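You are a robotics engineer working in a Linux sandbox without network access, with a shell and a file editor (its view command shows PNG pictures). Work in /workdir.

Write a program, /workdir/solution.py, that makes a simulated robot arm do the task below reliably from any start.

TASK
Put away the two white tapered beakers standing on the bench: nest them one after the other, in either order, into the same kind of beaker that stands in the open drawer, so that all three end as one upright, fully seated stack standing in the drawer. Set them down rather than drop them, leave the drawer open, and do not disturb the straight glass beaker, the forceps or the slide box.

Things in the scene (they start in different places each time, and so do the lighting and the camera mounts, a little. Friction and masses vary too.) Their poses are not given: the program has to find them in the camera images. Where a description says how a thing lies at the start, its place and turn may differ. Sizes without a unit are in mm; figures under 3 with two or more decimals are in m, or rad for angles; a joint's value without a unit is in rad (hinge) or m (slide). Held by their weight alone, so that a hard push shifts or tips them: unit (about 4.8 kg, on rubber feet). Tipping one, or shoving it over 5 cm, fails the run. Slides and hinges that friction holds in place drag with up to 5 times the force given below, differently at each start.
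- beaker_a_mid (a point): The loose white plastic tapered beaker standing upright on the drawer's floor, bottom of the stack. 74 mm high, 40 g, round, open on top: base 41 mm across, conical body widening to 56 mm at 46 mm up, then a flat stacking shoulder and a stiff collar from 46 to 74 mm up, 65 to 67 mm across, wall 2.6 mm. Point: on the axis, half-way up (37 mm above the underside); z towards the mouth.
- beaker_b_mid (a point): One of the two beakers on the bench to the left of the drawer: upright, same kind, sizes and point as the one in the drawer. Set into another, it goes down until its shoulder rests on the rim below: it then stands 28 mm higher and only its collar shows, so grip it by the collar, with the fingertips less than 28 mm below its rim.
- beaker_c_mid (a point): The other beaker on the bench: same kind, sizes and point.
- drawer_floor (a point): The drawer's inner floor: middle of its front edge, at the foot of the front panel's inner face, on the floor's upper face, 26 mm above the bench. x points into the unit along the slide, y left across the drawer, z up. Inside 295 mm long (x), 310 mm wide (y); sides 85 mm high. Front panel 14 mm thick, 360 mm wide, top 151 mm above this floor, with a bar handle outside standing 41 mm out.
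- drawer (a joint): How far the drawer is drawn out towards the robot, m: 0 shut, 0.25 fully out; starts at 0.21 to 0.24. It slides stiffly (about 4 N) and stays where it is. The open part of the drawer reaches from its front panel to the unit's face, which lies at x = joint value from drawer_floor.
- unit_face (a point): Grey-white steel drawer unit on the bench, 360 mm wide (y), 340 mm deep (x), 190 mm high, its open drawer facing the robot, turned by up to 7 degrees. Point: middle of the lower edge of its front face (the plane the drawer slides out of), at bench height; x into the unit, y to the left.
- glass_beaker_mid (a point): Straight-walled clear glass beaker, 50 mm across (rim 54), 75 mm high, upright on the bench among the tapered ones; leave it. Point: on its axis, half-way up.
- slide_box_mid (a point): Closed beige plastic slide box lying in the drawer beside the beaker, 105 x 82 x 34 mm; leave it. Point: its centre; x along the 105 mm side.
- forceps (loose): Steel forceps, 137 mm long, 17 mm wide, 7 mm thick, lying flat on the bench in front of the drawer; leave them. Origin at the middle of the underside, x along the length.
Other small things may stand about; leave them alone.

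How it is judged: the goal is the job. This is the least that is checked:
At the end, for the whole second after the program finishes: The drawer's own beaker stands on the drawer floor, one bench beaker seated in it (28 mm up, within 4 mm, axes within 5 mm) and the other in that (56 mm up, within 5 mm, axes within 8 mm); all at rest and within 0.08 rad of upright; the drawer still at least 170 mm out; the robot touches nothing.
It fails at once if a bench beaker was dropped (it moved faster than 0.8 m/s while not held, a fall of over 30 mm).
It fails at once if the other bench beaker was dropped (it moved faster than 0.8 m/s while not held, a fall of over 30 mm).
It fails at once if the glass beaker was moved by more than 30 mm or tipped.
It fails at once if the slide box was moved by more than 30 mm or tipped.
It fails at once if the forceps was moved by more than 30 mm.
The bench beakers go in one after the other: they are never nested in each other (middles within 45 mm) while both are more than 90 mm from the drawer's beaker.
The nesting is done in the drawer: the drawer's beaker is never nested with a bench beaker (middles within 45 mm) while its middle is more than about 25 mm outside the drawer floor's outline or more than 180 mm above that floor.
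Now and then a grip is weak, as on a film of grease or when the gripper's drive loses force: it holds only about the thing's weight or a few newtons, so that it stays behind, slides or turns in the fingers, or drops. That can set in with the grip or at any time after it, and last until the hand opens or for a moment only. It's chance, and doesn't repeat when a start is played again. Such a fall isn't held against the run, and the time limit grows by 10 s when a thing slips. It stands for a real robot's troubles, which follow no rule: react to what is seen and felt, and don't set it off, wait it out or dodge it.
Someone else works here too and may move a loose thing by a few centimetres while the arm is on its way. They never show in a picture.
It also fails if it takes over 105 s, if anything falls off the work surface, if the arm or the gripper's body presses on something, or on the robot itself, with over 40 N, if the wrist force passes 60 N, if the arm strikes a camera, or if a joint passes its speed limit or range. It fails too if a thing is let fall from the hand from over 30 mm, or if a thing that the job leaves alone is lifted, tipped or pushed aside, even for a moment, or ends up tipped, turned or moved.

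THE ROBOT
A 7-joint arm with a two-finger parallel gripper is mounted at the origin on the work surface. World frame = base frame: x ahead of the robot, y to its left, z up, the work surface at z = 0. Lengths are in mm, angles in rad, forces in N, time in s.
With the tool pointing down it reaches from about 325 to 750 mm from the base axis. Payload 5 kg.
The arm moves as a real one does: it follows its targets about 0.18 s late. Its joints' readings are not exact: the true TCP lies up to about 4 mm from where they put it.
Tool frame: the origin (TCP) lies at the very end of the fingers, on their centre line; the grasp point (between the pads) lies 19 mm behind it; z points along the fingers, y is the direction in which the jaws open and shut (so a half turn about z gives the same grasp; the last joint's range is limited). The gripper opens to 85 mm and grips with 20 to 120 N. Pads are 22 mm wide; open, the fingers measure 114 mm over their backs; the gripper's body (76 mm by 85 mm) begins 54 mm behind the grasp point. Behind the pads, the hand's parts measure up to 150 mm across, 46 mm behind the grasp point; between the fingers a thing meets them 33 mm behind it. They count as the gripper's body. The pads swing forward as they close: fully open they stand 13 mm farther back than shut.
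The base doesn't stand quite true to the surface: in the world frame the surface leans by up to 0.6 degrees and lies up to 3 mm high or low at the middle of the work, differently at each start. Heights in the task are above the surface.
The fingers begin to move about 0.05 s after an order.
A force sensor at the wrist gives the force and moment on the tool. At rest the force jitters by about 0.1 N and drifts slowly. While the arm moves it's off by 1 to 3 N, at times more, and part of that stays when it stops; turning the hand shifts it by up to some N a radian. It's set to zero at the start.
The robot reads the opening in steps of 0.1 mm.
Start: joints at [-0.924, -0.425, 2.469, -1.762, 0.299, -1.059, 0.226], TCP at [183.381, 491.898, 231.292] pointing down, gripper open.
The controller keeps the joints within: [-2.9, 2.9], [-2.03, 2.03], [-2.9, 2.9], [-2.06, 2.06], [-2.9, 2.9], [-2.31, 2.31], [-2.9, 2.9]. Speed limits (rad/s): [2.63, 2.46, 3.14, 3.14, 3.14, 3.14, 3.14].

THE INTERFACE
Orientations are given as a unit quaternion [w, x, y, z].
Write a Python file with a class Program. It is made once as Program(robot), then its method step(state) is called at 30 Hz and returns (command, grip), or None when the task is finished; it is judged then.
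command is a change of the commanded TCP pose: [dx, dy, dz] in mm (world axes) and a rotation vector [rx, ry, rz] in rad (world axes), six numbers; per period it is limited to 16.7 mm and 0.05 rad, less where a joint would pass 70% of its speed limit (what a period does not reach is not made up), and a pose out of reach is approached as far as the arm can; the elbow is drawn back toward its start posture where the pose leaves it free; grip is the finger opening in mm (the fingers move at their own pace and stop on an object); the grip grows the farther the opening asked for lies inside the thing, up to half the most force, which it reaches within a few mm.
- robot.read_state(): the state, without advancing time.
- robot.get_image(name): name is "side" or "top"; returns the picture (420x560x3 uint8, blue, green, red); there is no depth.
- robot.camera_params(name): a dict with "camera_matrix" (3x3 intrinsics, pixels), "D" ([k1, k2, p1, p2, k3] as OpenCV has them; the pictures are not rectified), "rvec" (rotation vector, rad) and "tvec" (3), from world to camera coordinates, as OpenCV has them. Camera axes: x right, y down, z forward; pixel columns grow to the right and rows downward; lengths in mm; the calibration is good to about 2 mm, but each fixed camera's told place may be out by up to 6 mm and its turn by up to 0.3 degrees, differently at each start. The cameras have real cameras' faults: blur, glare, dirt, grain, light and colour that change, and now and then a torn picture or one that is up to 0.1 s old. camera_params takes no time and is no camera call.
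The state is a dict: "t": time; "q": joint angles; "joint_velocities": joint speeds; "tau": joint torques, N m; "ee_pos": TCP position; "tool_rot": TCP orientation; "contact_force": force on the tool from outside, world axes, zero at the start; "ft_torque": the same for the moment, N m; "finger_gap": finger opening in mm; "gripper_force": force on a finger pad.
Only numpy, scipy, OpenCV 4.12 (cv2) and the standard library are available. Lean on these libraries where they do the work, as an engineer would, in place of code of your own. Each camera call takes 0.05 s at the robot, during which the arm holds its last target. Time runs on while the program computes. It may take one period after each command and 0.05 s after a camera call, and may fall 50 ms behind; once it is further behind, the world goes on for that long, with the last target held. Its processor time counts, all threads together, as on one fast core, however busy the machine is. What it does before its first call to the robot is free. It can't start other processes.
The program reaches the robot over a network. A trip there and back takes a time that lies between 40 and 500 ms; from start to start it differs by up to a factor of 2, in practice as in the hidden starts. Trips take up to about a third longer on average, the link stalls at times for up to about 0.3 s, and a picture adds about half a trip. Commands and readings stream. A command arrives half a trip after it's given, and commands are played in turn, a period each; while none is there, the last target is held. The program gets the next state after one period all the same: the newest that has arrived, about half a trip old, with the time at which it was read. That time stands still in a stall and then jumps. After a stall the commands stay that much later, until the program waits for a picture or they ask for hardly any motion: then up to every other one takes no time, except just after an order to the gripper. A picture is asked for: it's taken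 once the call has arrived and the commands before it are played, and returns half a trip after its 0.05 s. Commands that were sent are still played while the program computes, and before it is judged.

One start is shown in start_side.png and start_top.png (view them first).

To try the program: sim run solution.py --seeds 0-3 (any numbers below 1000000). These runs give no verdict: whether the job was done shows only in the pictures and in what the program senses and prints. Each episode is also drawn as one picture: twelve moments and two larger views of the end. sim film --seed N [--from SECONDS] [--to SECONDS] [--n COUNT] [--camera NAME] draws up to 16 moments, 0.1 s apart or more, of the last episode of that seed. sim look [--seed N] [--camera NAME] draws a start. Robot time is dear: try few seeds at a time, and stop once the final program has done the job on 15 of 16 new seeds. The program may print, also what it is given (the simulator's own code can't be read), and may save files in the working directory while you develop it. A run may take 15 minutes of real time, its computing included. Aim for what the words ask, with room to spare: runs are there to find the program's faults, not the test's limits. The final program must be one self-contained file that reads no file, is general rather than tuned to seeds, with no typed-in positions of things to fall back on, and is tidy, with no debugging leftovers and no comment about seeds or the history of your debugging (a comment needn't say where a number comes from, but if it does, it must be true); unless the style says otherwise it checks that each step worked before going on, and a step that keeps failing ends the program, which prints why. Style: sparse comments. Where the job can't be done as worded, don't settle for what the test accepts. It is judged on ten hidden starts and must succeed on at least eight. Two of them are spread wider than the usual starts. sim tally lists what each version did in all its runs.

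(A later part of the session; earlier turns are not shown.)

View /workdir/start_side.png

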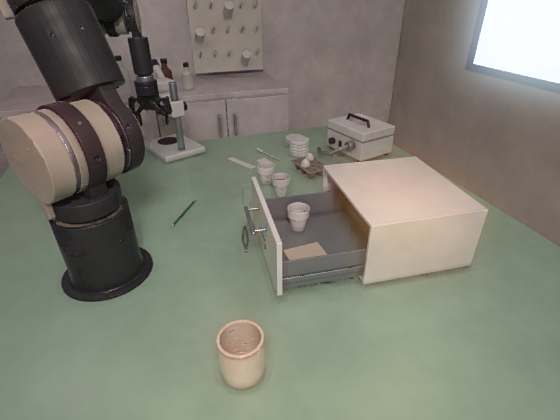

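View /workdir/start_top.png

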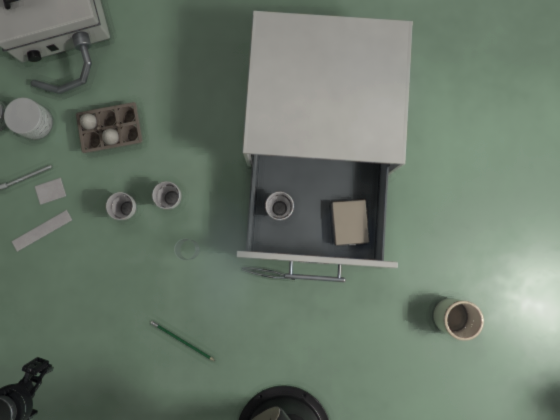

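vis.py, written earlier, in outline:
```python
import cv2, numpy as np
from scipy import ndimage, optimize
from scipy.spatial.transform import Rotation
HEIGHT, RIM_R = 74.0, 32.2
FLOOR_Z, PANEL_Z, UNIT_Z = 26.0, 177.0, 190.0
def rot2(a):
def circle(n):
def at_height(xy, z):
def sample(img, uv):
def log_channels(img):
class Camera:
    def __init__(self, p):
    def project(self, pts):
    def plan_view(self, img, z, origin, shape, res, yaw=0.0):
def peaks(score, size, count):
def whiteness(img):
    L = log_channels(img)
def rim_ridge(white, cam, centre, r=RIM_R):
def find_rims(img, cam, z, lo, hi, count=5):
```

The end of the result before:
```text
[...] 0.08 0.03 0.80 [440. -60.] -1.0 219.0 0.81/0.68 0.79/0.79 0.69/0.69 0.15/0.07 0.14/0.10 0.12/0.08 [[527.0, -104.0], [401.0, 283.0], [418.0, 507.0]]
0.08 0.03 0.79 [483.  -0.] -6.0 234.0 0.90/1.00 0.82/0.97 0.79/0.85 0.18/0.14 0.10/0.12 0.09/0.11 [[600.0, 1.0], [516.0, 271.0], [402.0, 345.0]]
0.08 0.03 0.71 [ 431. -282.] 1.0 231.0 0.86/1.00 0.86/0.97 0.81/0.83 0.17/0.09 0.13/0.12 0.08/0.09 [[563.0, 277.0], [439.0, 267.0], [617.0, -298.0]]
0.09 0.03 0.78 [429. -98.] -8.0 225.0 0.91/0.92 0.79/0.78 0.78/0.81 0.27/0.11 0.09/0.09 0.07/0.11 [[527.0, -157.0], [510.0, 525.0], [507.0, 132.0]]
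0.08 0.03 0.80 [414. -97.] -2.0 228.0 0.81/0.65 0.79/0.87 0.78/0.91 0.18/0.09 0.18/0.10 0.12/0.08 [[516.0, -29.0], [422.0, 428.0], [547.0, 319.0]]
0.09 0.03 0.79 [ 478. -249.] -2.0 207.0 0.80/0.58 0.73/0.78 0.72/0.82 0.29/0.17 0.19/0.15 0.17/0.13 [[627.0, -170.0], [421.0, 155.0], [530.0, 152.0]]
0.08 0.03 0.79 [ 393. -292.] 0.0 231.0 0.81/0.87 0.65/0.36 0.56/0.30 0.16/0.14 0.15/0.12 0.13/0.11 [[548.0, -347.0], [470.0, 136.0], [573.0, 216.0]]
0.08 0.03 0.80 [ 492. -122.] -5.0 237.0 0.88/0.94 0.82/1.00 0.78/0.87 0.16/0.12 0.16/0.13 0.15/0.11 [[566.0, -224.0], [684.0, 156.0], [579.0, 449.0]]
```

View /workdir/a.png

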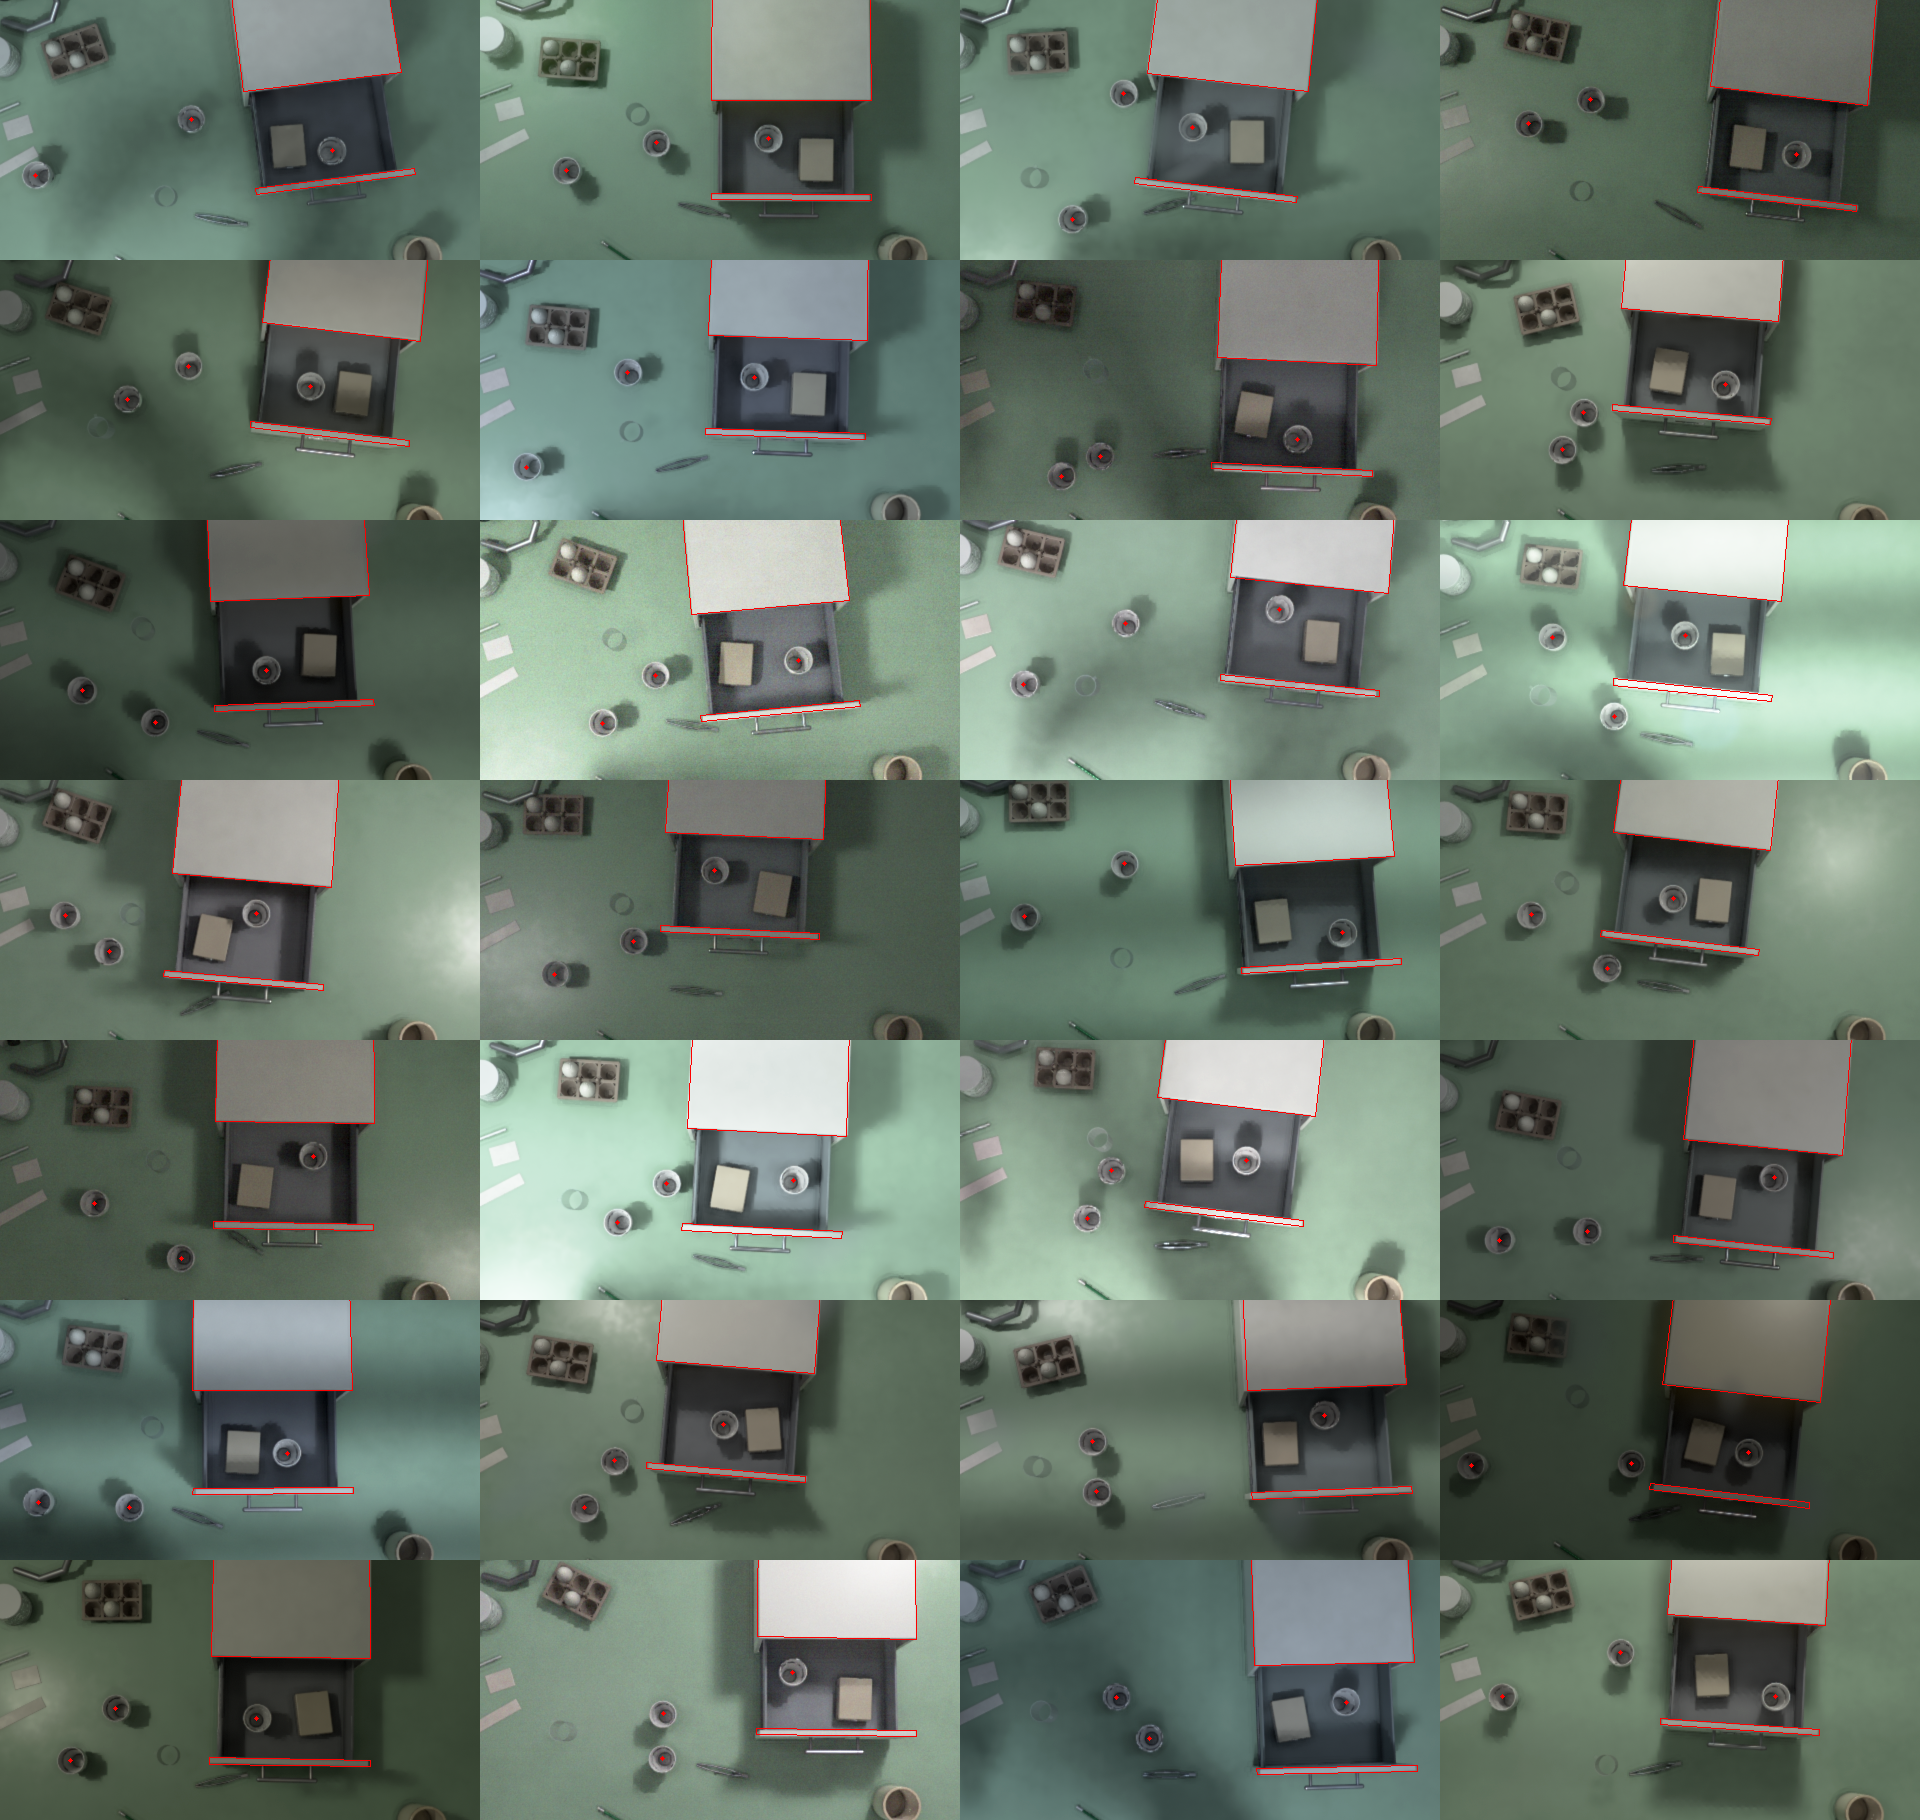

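```bash
cd /workdir; cat vis.py > e1.py; cat >> e1.py <<'E'
import pickle,os
def down(yaw,tilt=0):
    return Rotation.from_euler('z',yaw)*Rotation.from_euler('y',tilt)*Rotation.from_euler('x',np.pi)
def qrot(q): return Rotation.from_quat(np.roll(q,-1))
class Program:
    def __init__(s,robot):
        s.r=robot; s.g=None; s.log=[]; s.shots=[]; s.grip=85
    def step(s,st):
        s.st=st
        if s.g is None:
            s.pos=st['ee_pos'].copy(); s.rot=qrot(st['tool_rot']); s.g=s.run()
        c=next(s.g,None)
        s.log.append((st,s.pos.copy(),s.grip))
        if c is None:
            pickle.dump(dict(log=s.log,shots=s.shots,p=s.p),open('data/e1_%d.pkl'%abs(s.p['top']['tvec'][0]*1000),'wb'));return None
        return c,s.grip
    def wait(s,t):
        for _ in range(int(t*30)): yield np.zeros(6)
    def move(s,p,R=None,v=250):
        R=s.rot if R is None else R
        d=np.array(p,float)-s.pos; w=(R*s.rot.inv()).as_rotvec()
        n=int(max(np.linalg.norm(d)/v*1.57,np.linalg.norm(w)/1.1*1.57,0.3)*30)
        for k in np.diff(0.5-0.5*np.cos(np.linspace(0,np.pi,n+1))):
            s.pos=s.pos+d*k
            yield np.r_[d*k,w*k]
        s.rot=R
    def shot(s,name):
        yield from s.wait(0.6)
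        a=s.r.get_image('top');b=s.r.get_image('side');st=s.r.read_state()
        s.shots.append((name,a,b,st,s.pos.copy()))
        print(name,'%.1f'%st['t'],(st['ee_pos']-s.pos).round(2),st['q'].round(2),st['finger_gap'],st['gripper_force'],st['contact_force'].round(1))
    def run(s):
        s.p={n:s.r.camera_params(n) for n in('top','side')}
        cam=Camera(s.p['top'])
        yield from s.shot('start')
        img=s.shots[0][1]
        dr=find_drawer(img,cam)
        f=[a[0] for a in find_rims(img,cam,74,np.array([150,-400.]),np.array([800,650.]))[:3]]
        f.sort(key=lambda p:p[1])
        A=find_rims(img,cam,100,f[0]-30,f[0]+30)[0][0]
        yield from s.move([300,450,150],down(0.25+0.0)); yield from s.shot('v1')
        yield from s.move([300,450,150],down(1.8)); yield from s.shot('v2')
        yield from s.move([400,300,150],down(0.64,-0.7)); yield from s.shot('t1')
        s.grip=0; yield from s.wait(.6);yield from s.shot('t1c'); s.grip=85
        B=f[2]; yaw=np.arctan2(B[1],B[0])
        yield from s.move([*B,110],down(yaw)); yield from s.shot('above')
        yield from s.move([*B,47],v=80); yield from s.shot('at')
        for g in (65,64,62,58):
            s.grip=g; yield from s.wait(1); print(g,s.st['finger_gap'],s.st['gripper_force'])
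        s.grip=64
        yield from s.shot('gripped')
        yield from s.move([*B,260]); yield from s.shot('lifted')
        yield from s.move([A[0],A[1]+110,260],down(dr[2])); yield from s.shot('beside')
        yield from s.move([*A,260]);
        yield from s.move([*A,160]); yield from s.shot('over')
        yield from s.move([*A,112],v=40); yield from s.shot('in')
        f0=s.st['contact_force'][2]
        while s.pos[2]>90 and s.st['contact_force'][2]-f0<4:
            s.pos[2]-=0.1; yield np.array([0,0,-.1,0,0,0])
        yield from s.shot('seated')
        s.grip=85; yield from s.wait(.8)
        yield from s.move([*A,260]); 
        yield from s.move([A[0]-50,A[1]+150,260]);yield from s.shot('end')
E
sim run e1.py --seeds 0; ls pics data
```

```text
seed 0: ran (54.14 s, 0.09 s of it while the program computed)
  peaks (forces smoothed over 0.04 s; joint_speed as a share of its limit): {'wrist_N': 3.09, 'joint_speed': 0.73}
  printed:
    start 1.5 [0.01 0.02 0.01] [-0.92 -0.43  2.47 -1.76  0.3  -1.06  0.23] 84.94200000000001 0.0 [ 0.1  0.1 -0.1]
    v1 4.6 [0.03 0.33 0.34] [-1.21 -0.66  2.44 -1.77  0.53 -0.91  0.75] 84.94200000000001 0.0 [ 1.7 -1.3 -0.1]
    v2 8.5 [0.02 0.49 0.31] [-1.37 -0.54  2.76 -1.78  0.25 -0.87 -0.53] 84.94200000000001 0.0 [-1.6  0.  -0.1]
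    t1 12.1 [-36.42  31.12   1.53] [-1.71 -1.95  0.8  -2.06  2.02 -2.31 -1.22] 84.94200000000001 0.0 [ 0.6 -0.3  0.7]
    t1c 14.3 [-36.41  31.11   1.54] [-1.71 -1.95  0.8  -2.06  2.02 -2.31 -1.22] 0.0 0.0 [ 0.5 -0.   0.7]
    above 17.0 [-36.33  30.13   0.69] [-1.58 -1.5   1.71 -1.4   1.36 -1.84 -0.91] 84.94200000000001 0.0 [ 0.3 -0.6 -0.7]
    at 19.9 [-36.3   30.26   0.77] [-1.62 -1.18  2.32 -1.46  0.97 -1.35 -0.65] 84.94200000000001 0.0480039258314946 [ 0.1 -0.1 -0.6]
    65 65.05199999999999 0.05808341583509957
    64 63.999 0.22704173724104493
    62 62.01 0.24327746856014798
    58 58.032000000000004 0.028744896117132157
    gripped 25.8 [-36.47  30.77   1.31] [-1.76 -0.97  2.71 -1.47  0.63 -1.2  -0.37] 63.999 0.056262769794557244 [-0.   0.1 -0.6]
    lifted 29.0 [-36.53  30.79   1.45] [-1.7  -0.67  2.61 -1.32  0.51 -1.62 -0.2 ] 63.999 0.0 [ 0.2 -0.1 -0.8]
    beside 32.6 [-36.45  30.92   1.33] [-2.42 -0.91  2.64 -0.84  0.65 -1.78  0.1 ] 63.999 0.0 [ 1.7 -1.4 -0.7]
    over 35.6 [-36.43  30.84   1.26] [-2.57 -0.95  2.71 -1.06  0.57 -1.56 -0.13] 63.999 0.0 [ 1.7 -1.3 -0.7]
    in 39.1 [-36.45  30.93   1.31] [-2.58 -1.01  2.74 -1.09  0.57 -1.47 -0.15] 63.999 0.0 [ 1.6 -1.1 -0.7]
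    seated 48.2 [-36.43  30.88   1.29] [-2.58 -1.03  2.76 -1.1   0.57 -1.43 -0.16] 63.999 0.05583464973824448 [ 1.9 -1.2 -0.5]
    end 52.7 [-36.42  30.86   1.33] [-2.3  -0.76  2.7  -1.08  0.59 -1.65  0.16] 84.94200000000001 0.0 [ 1.9 -1.6 -1.2]
seed 0 drawn, picture: /workdir/pics/film_5_0.png
1 run
data:
e1_8230.pkl
p0_30435.pkl
p1_17723.pkl
p2_8230.pkl
p3_3102.pkl

pics:
film_5_0.png
look_1.png
look_10.png
look_11.png
look_12.png
look_13.png
look_14.png
look_15.png
look_16.png
look_17.png
look_18.png
look_19.png
look_2.png
look_20.png
look_21.png
look_22.png
look_23.png
look_24.png
look_25.png
look_3.png
look_4.png
look_5.png
look_6.png
look_7.png
look_8.png
look_9.png
```

```bash
cd /workdir; cat > v2.py <<'E'
import pickle,sys,cv2,numpy as np
from vis import *
d=pickle.load(open(sys.argv[1],'rb'))
out=[];z=[]
for name,a,b,st,pos in d['shots']:
    o=np.hstack([a,b]);cv2.putText(o,name,(250,20),0,.7,(0,0,255),2);out.append(o)
    r=[]
    for im,n in((a,'top'),(b,'side')):
        uv=Camera(d['p'][n]).project(st['ee_pos'])
        c=cv2.resize(cv2.getRectSubPix(im,(90,90),tuple(uv)),None,fx=4,fy=4,interpolation=cv2.INTER_CUBIC)
        c=(255*(c/255)**.7).astype(np.uint8)
        cv2.circle(c,(180,180),2,(0,0,255),-1);r.append(c)
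    z.append(np.hstack(r))
while len(out)%2: out.append(out[0]*0);z.append(z[0]*0)
cv2.imwrite('a.png',cv2.resize(np.vstack([np.hstack(out[i:i+2]) for i in range(0,len(out),2)]),None,fx=.7,fy=.7,interpolation=cv2.INTER_AREA))
cv2.imwrite('b.png',np.vstack([np.hstack(z[i:i+2]) for i in range(0,min(len(z),10),2)]))
E
python3 v2.py data/e1_8230.pkl
```

View /workdir/a.png

View /workdir/b.png

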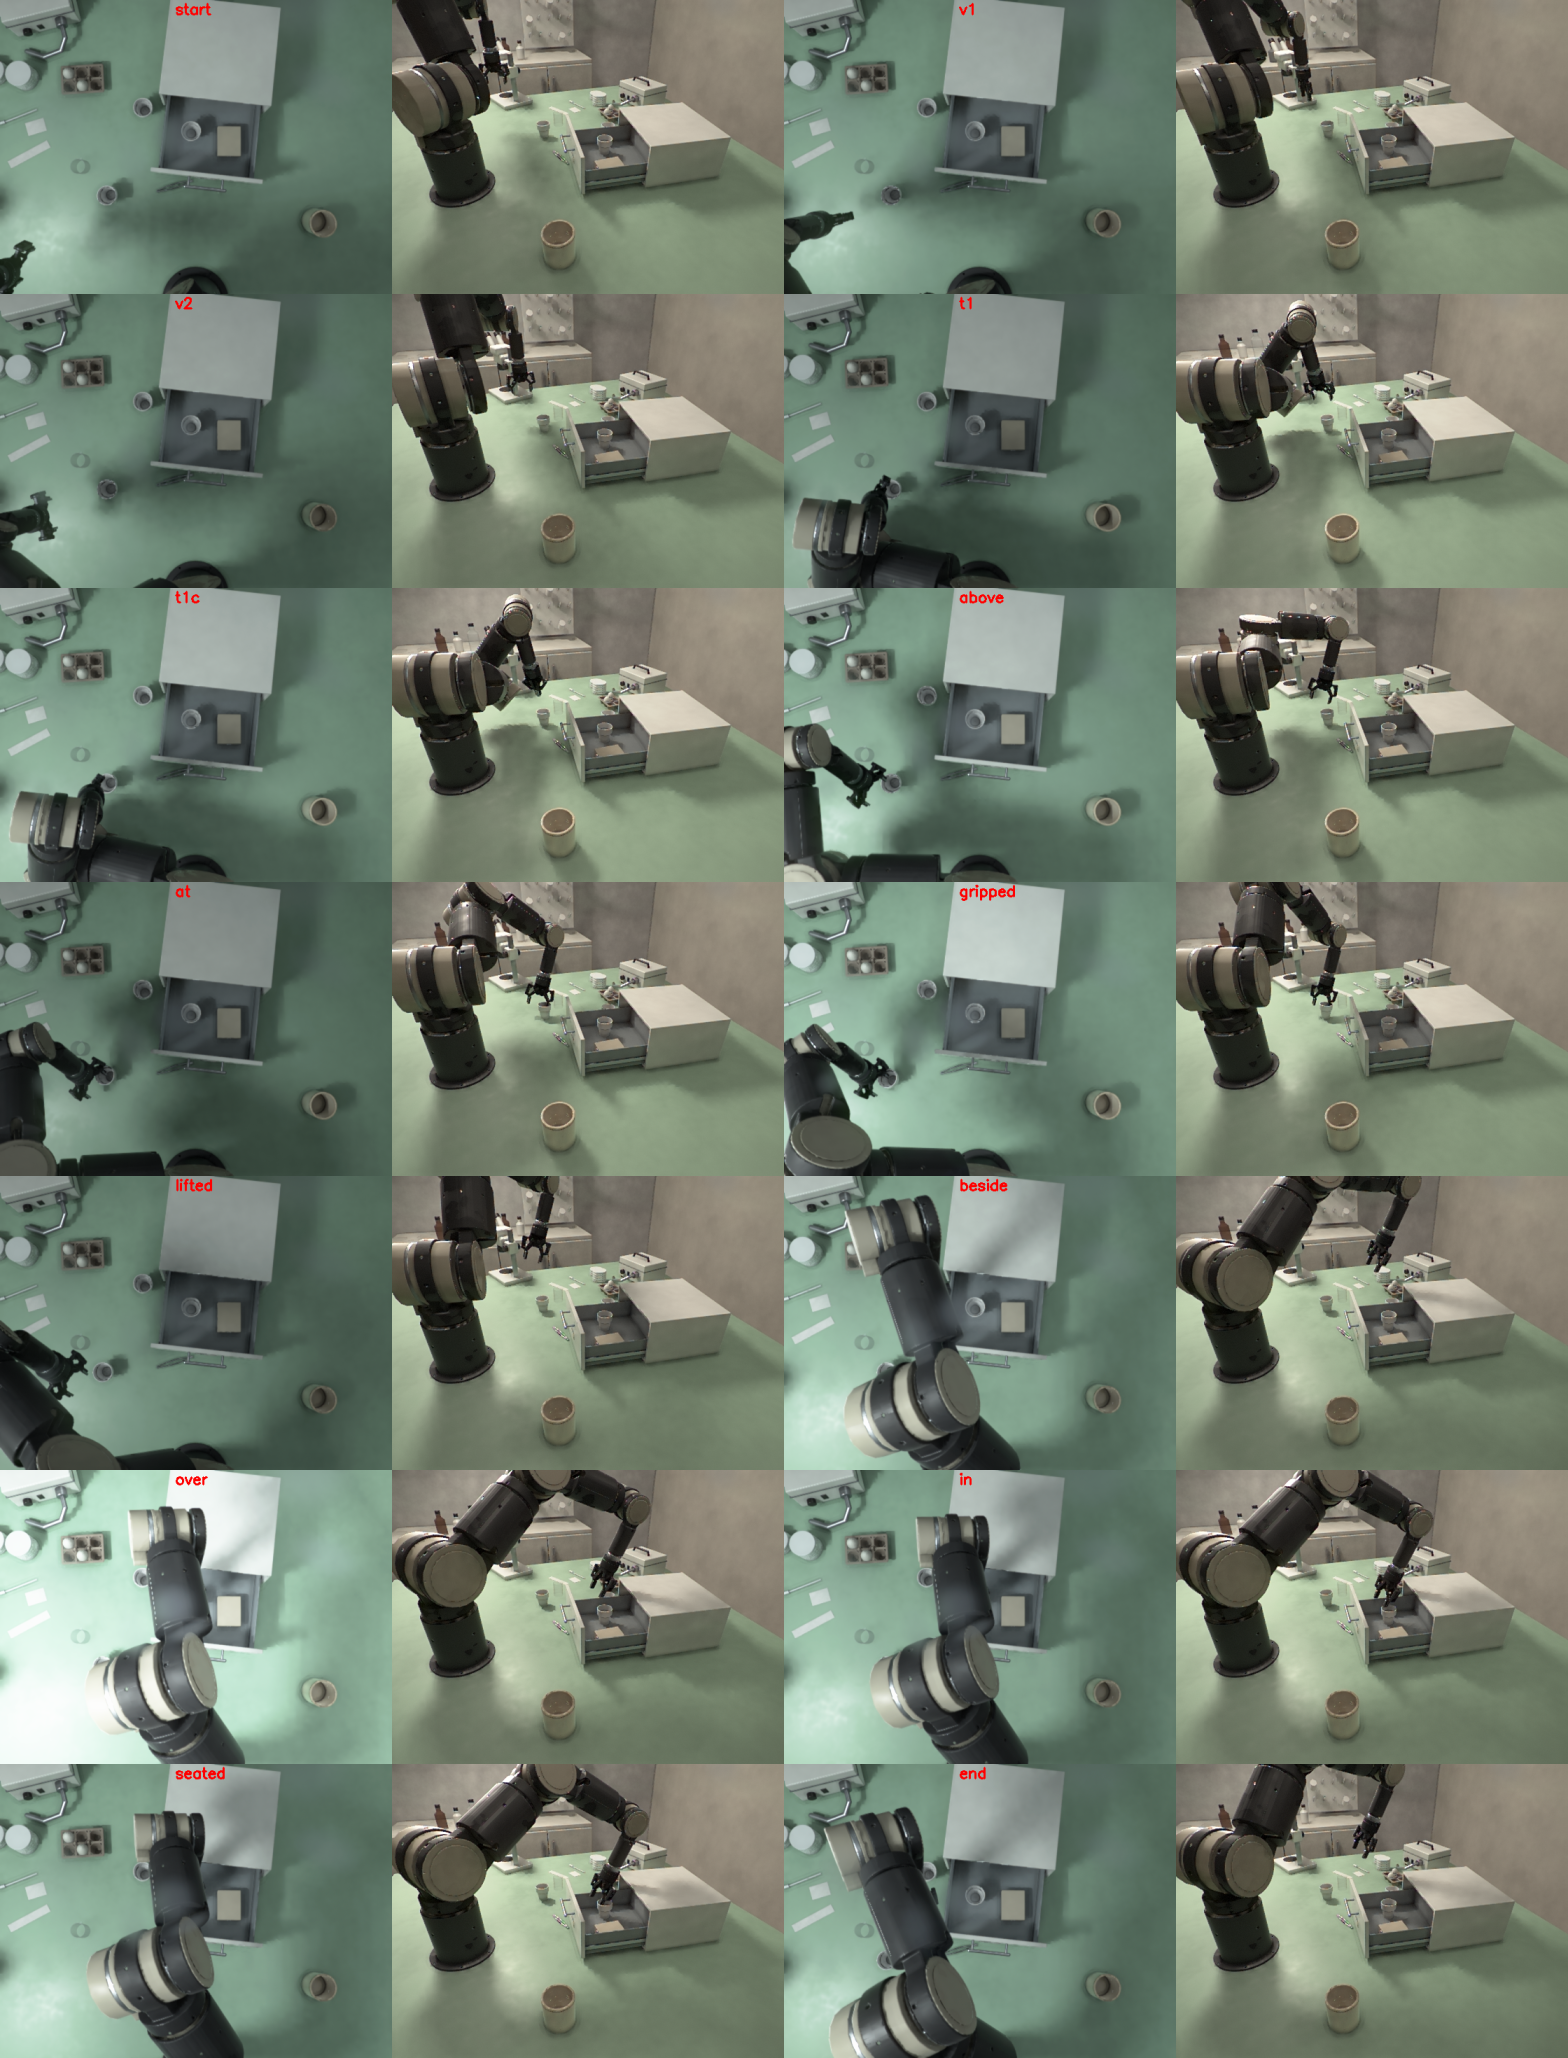

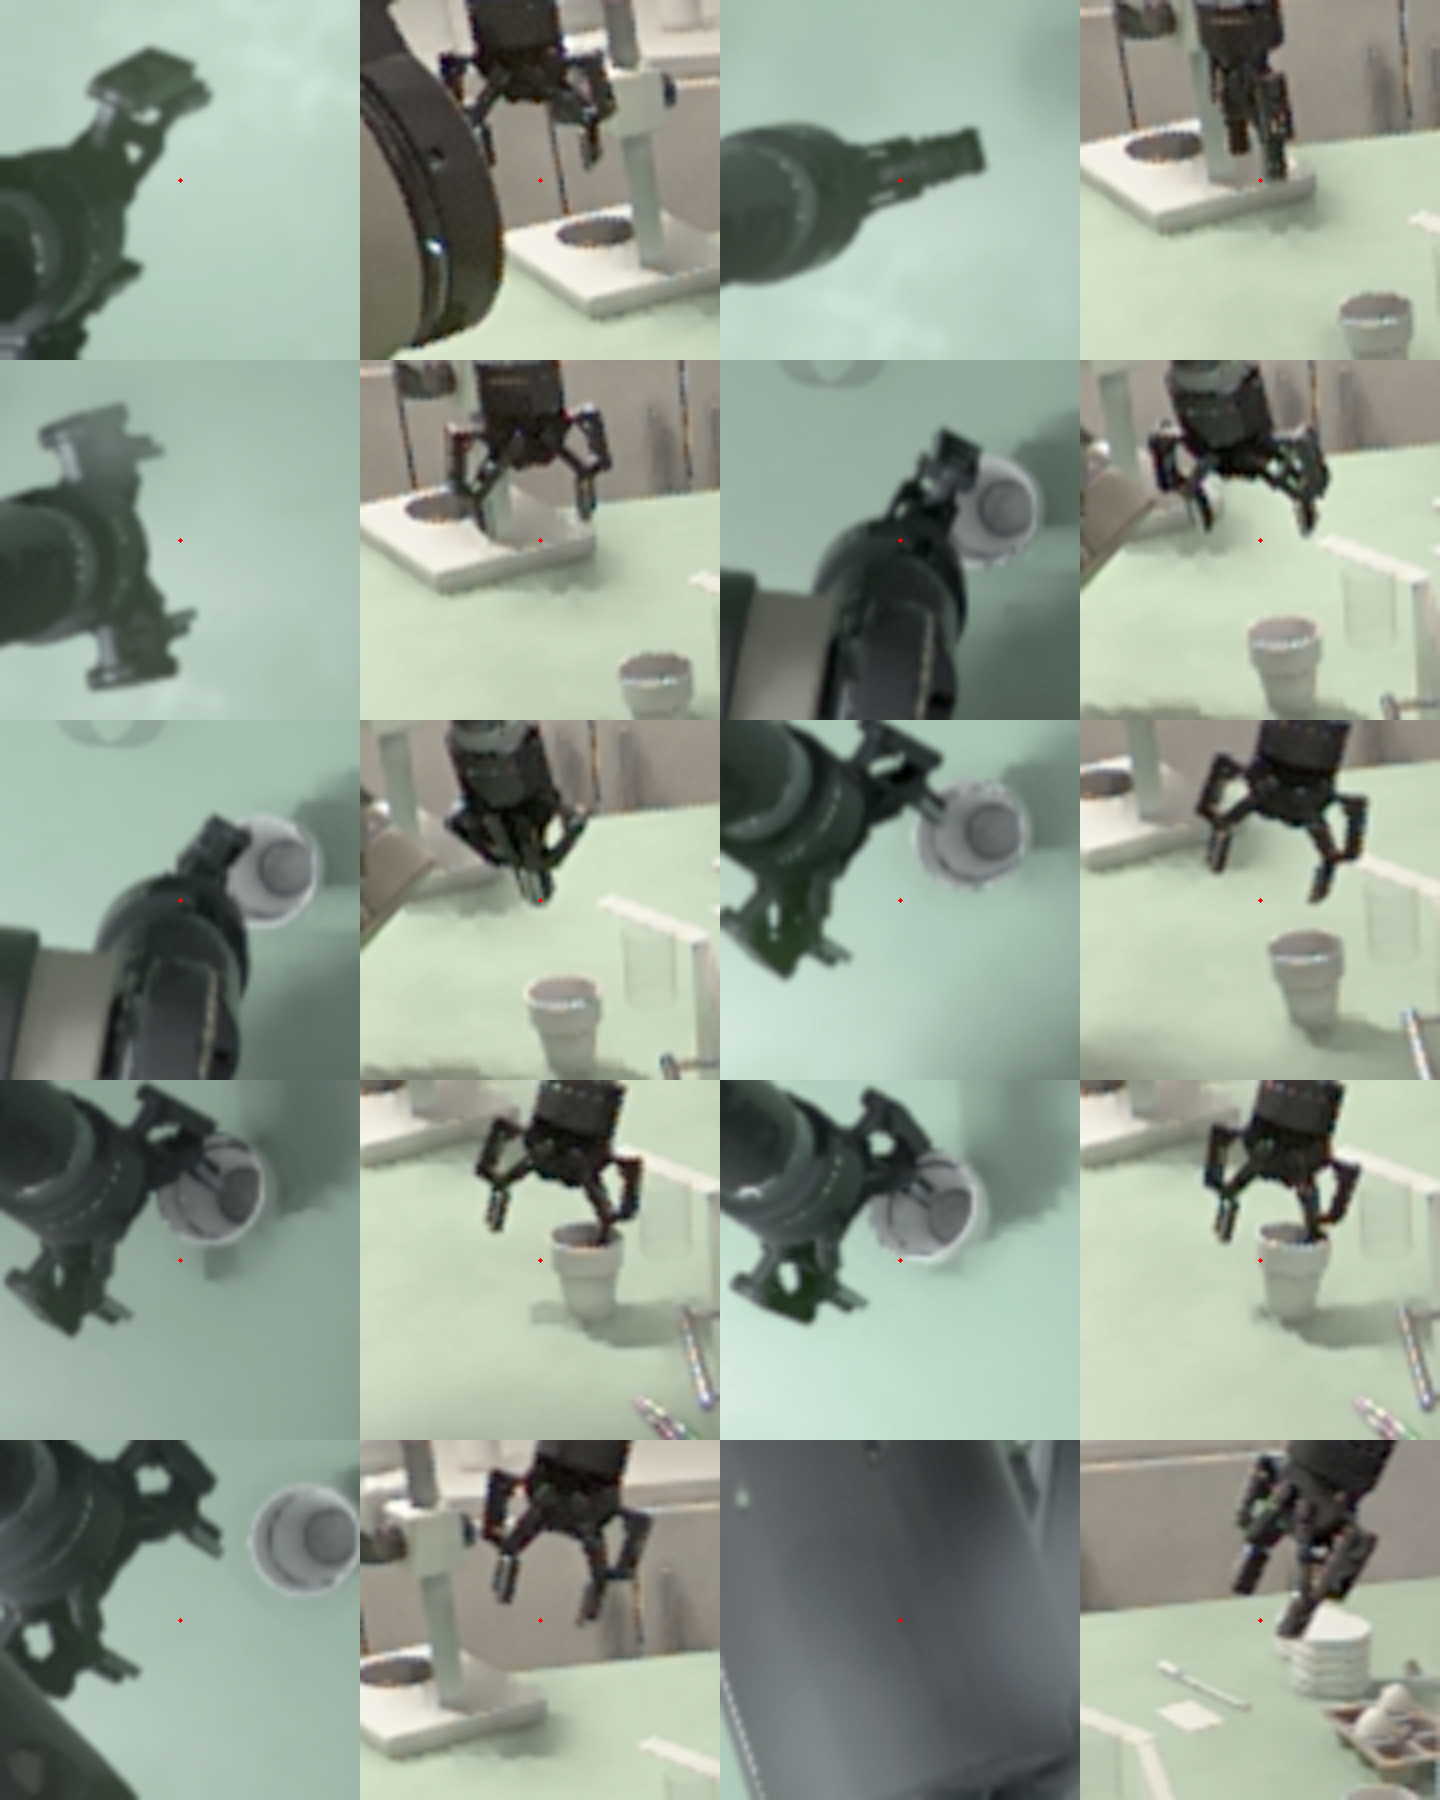

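```bash
cd /workdir; python3 - <<'E'
s=open('e1.py').read()
i=s.index("        yield from s.move([300,450,150],down(0.25")
s=s[:i]+'''        yield from s.move([310,440,140],down(1.8),v=300); yield from s.shot('c1')
        yield from s.move([310,440,140],down(1.0)); yield from s.shot('c2')
        yield from s.move([310,440,140],down(0.23)); yield from s.shot('c3')
        B=f[2]; yaw=np.arctan2(B[1],B[0])
        B=find_rims(s.shots[-1][1],cam,74,B-50,B+50)[0][0]
        print('B',f[2],B)
        for k,y in enumerate((yaw-.8,yaw+.77)):
            yield from s.move([*B,140],down(y),v=300);
            yield from s.move([*B,90],v=150); yield from s.shot('above%d'%k)
            yield from s.move([*B,47],v=80); yield from s.wait(.4)
            s.grip=62; yield from s.wait(1); print(s.st['finger_gap'],s.st['gripper_force'])
            s.grip=85; yield from s.wait(.6)
            yield from s.move([*B,140]);
        yield from s.move([310,440,140],down(1.8),v=300); yield from s.shot('centred')
        B2=find_rims(s.shots[-1][1],cam,74,B-50,B+50)[0][0]
        A=find_rims(s.shots[-1][1],cam,100,A-50,A+50)[0][0]+B-B2
        print('cam-true',B2-B)
        yield from s.move([*B,140],down(yaw),v=300);
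        yield from s.move([*B,47],v=100); yield from s.wait(.4)
        for g in (66,65,64,62):
            s.grip=g; yield from s.wait(.8); print(g,s.st['finger_gap'],s.st['gripper_force'])
        s.grip=64
        yield from s.move([*B,260]); yield from s.shot('lifted')
        yield from s.move([*A,260],down(dr[2]))
        yield from s.move([*A,170]); yield from s.shot('over')
        yield from s.move([*A,110],v=50); yield from s.shot('in')
        f0=s.st['contact_force'][2]
        while s.pos[2]>90 and s.st['contact_force'][2]-f0<3:
            s.pos[2]-=0.1; yield np.array([0,0,-.1,0,0,0])
        yield from s.shot('seated')
        s.grip=85; yield from s.wait(.8)
        yield from s.move([*A,260]); yield from s.shot('up')
        yield from s.move([380,400,260]);yield from s.shot('end')
'''
open('e2.py','w').write(s.replace("e1_%d","e2_%d"))
E
sim run e2.py --seeds 1-3; ls data
```

```text
seed 1: ran (57.43 s, 0.13 s of it while the program computed)
  peaks (forces smoothed over 0.04 s; joint_speed as a share of its limit): {'wrist_N': 39.27, 'joint_speed': 0.42}
  printed:
    start 1.2 [-0.01  0.04  0.02] [-0.92 -0.43  2.47 -1.76  0.3  -1.06  0.23] 84.94200000000001 0.0 [ 0.  -0.   0.1]
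    c1 3.5 [0.02 0.07 0.03] [-1.37 -0.56  2.73 -1.8   0.29 -0.84 -0.59] 84.94200000000001 0.0 [0.8 1.2 0.1]
    c2 6.0 [0.05 0.1  0.21] [-1.26 -0.64  2.51 -1.79  0.49 -0.87  0.02] 84.94200000000001 0.0 [-0.5 -0.1 -0. ]
    c3 8.4 [0.1  0.11 0.27] [-1.22 -0.7   2.4  -1.78  0.6  -0.9   0.68] 84.94200000000001 0.0 [-1.6 -0.1  0.2]
    B [484.57051086 513.26638794] [484.52365112 513.15789795]
    above0 11.2 [0.1  0.08 0.22] [-1.72 -1.06  2.63 -1.07  0.49 -1.12  0.91] 84.94200000000001 0.0 [-1.7  0.2  0.2]
    63.29699999999999 66.08601657673717
    above1 18.7 [-0.01  0.02 -0.11] [-1.78 -1.01  2.79 -1.08  0.33 -1.11 -0.56] 84.94200000000001 0.0 [ 0.7  0.5 -0. ]
    65.403 61.365950144827366
    centred 24.4 [0.08 0.12 0.19] [-1.35 -0.58  2.68 -1.8   0.33 -0.84 -0.63] 84.94200000000001 0.0 [ 0.8  1.  -0.1]
    cam-true [-6.61127663 12.48377609]
    66 66.456 27.91483067907393
    65 65.871 47.06470487639308
    64 65.286 62.792645785957575
    62 65.286 62.79380913823843
    lifted 33.5 [0.06 0.06 0.2 ] [-1.76 -0.9   2.64 -0.82  0.39 -1.49  0.21] 65.16900000000001 66.16732232272625 [-0.6 -0.2 -0.1]
    over 40.1 [0.03 0.04 0.04] [-2.7  -0.65  2.57 -1.61  0.4  -0.99 -0.37] 65.16900000000001 66.18902804329991 [-1.8 -0.  -0.2]
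    in 43.3 [0.04 0.11 0.13] [-2.74 -0.74  2.64 -1.65  0.44 -0.86 -0.39] 65.16900000000001 66.1890945956111 [-2.  -0.  -0.1]
    seated 47.6 [ 0.38 -0.24  0.75] [-2.75 -0.75  2.65 -1.66  0.45 -0.84 -0.4 ] 65.16900000000001 67.8188650868833 [-4.3  0.6 19.1]
    up 50.7 [0.08 0.08 0.21] [-2.66 -0.54  2.51 -1.5   0.33 -1.21 -0.31] 84.94200000000001 0.0 [-2.  -0.   0.4]
    end 56.0 [-0.02  0.11  0.14] [-1.39 -0.46  2.49 -1.61  0.3  -1.17  0.92] 84.94200000000001 0.0 [-2. -0.  0.]
seed 2: ran (68.3 s, 0.17 s of it while the program computed)
  peaks (forces smoothed over 0.04 s; joint_speed as a share of its limit): {'wrist_N': 7.93, 'joint_speed': 0.45}; upsets: ['beaker_b was moved 19 mm at 11.3 s']
  printed:
    start 1.6 [ 0.01 -0.01  0.  ] [-0.92 -0.43  2.47 -1.76  0.3  -1.06  0.23] 84.94200000000001 0.0 [ 0.   0.1 -0.1]
    c1 4.3 [0.01 0.22 0.12] [-1.37 -0.56  2.73 -1.8   0.29 -0.84 -0.59] 84.94200000000001 0.0 [0.2 0.2 0.3]
    c2 7.1 [0.02 0.27 0.27] [-1.26 -0.64  2.51 -1.79  0.49 -0.87  0.02] 84.94200000000001 0.0 [-0.2 -0.4 -0.1]
    c3 9.9 [0.03 0.25 0.29] [-1.22 -0.7   2.4  -1.78  0.6  -0.9   0.68] 84.94200000000001 0.0 [-0.6 -0.4 -0.1]
    B [602.63376808 373.71521378] [602.56651115 373.80605125]
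    above0 13.8 [0.05 0.26 0.26] [-1.99 -1.06  2.64 -1.05  0.48 -1.13  0.92] 84.94200000000001 0.0 [-0.7 -0.4 -0.1]
    62.01 0.0
    above1 21.8 [-0.01  0.17  0.02] [-2.04 -1.02  2.79 -1.06  0.33 -1.12 -0.56] 84.94200000000001 0.0 [-0.  -0.1 -0. ]
    62.01 0.0
    centred 28.5 [0.13 0.29 0.18] [-1.36 -0.57  2.7  -1.8   0.31 -0.84 -0.61] 84.94200000000001 0.0 [0.3 0.2 0. ]
    cam-true [32.17669678 -0.86013794]
    66 65.988 0.0
    65 65.05199999999999 0.0
    64 63.999 0.0
    62 62.01 0.0179384951479733
    lifted 38.5 [0.04 0.23 0.26] [-2.03 -0.91  2.65 -0.79  0.39 -1.5   0.21] 63.999 0.0 [-0.3 -0.5  0.1]
    over 45.0 [0.02 0.22 0.17] [-2.81 -0.66  2.55 -1.62  0.42 -0.99 -0.29] 63.999 0.0 [-1.2 -0.4  0.1]
    in 48.6 [0.01 0.2  0.25] [-2.84 -0.75  2.6  -1.66  0.48 -0.86 -0.34] 63.999 0.0 [-0.6 -0.3  0. ]
    seated 57.1 [0.02 0.24 0.23] [-2.85 -0.79  2.62 -1.67  0.51 -0.82 -0.35] 63.999 0.1387687466922216 [-0.8 -0.6  0.5]
    up 60.7 [0.07 0.28 0.27] [-2.75 -0.56  2.44 -1.5   0.38 -1.21 -0.26] 84.94200000000001 0.0 [-0.8 -0.5 -0.1]
    end 66.8 [0.07 0.22 0.25] [-1.31 -0.55  2.28 -1.6   0.44 -1.19  0.99] 84.94200000000001 0.0 [-0.7 -0.3 -0. ]
seed 3: ran (56.08 s, 0.12 s of it while the program computed)
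  peaks (forces smoothed over 0.04 s; joint_speed as a share of its limit): {'wrist_N': 47.96, 'joint_speed': 0.43}; upsets: ['beaker_b was moved 25 mm at 9.6 s']
  printed:
    start 1.3 [ 0.  0. -0.] [-0.92 -0.43  2.47 -1.76  0.3  -1.06  0.23] 84.94200000000001 0.0 [-0.1 -0.1 -0.1]
    c1 3.7 [-0.01  0.23  0.11] [-1.37 -0.56  2.73 -1.8   0.29 -0.84 -0.59] 84.94200000000001 0.0 [-0.2 -0.2 -0.2]
    c2 6.2 [0.01 0.28 0.27] [-1.26 -0.64  2.51 -1.79  0.49 -0.87  0.02] 84.94200000000001 0.0 [ 0.  -0.2 -0. ]
    c3 8.7 [0.06 0.28 0.35] [-1.22 -0.7   2.4  -1.78  0.6  -0.9   0.68] 84.94200000000001 0.0 [-0.  -0.6 -0.5]
    B [461.61206818 398.42038345] [461.56778717 398.40495682]
    above0 11.4 [0.08 0.24 0.26] [-1.66 -0.87  2.59 -1.53  0.54 -0.9   0.83] 84.94200000000001 0.0 [ 0.1 -0.7 -0.4]
    65.286 63.34412047639489
    above1 19.0 [0.04 0.32 0.03] [-1.76 -0.79  2.79 -1.54  0.33 -0.87 -0.57] 84.94200000000001 0.0 [-0.2  0.1 -0.3]
    64.35000000000001 59.72849937155843
    centred 24.6 [0.07 0.32 0.23] [-1.35 -0.57  2.68 -1.8   0.33 -0.84 -0.62] 84.94200000000001 0.0 [-0.3  0.3 -0.2]
    cam-true [ 0.92248154 -2.20258331]
    66 65.988 1.332512341614347
    65 65.286 15.18300752621144
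    64 64.701 36.26886013895273
    62 63.999 62.076914235949516
    lifted 33.9 [0.02 0.27 0.31] [-1.64 -0.63  2.55 -1.35  0.35 -1.27  0.18] 64.233 53.00611210986972 [-0.1 -0.1 -0.7]
    over 38.9 [-0.01  0.24  0.14] [-2.42 -0.61  2.54 -1.71  0.4  -0.95 -0.05] 64.233 52.99869865179062 [ 0.2 -0.8 -0.6]
    in 42.1 [0.03 0.27 0.27] [-2.48 -0.69  2.64 -1.75  0.44 -0.81 -0.07] 64.233 53.00012145191431 [ 0.3 -0.6 -0.3]
    seated 46.9 [0.47 0.11 0.96] [-2.49 -0.7   2.66 -1.75  0.43 -0.79 -0.06] 64.233 55.974991377443075 [-3.8  1.3 36.5]
    up 50.0 [0.02 0.27 0.29] [-2.38 -0.47  2.49 -1.6   0.3  -1.17  0.03] 84.94200000000001 0.0 [ 0.3 -0.9 -0.2]
    end 54.7 [-0.01  0.19  0.28] [-1.38 -0.47  2.46 -1.61  0.31 -1.17  1.  ] 84.94200000000001 0.0 [ 0.3 -0.7  0.1]
seed 1 drawn, picture: /workdir/pics/film_8_1.png
seed 2 drawn, picture: /workdir/pics/film_8_2.png
seed 3 drawn, picture: /workdir/pics/film_8_3.png
3 run
e1_8230.pkl
e2_17723.pkl
e2_30435.pkl
e2_3102.pkl
p0_30435.pkl
p1_17723.pkl
p2_8230.pkl
p3_3102.pkl
```

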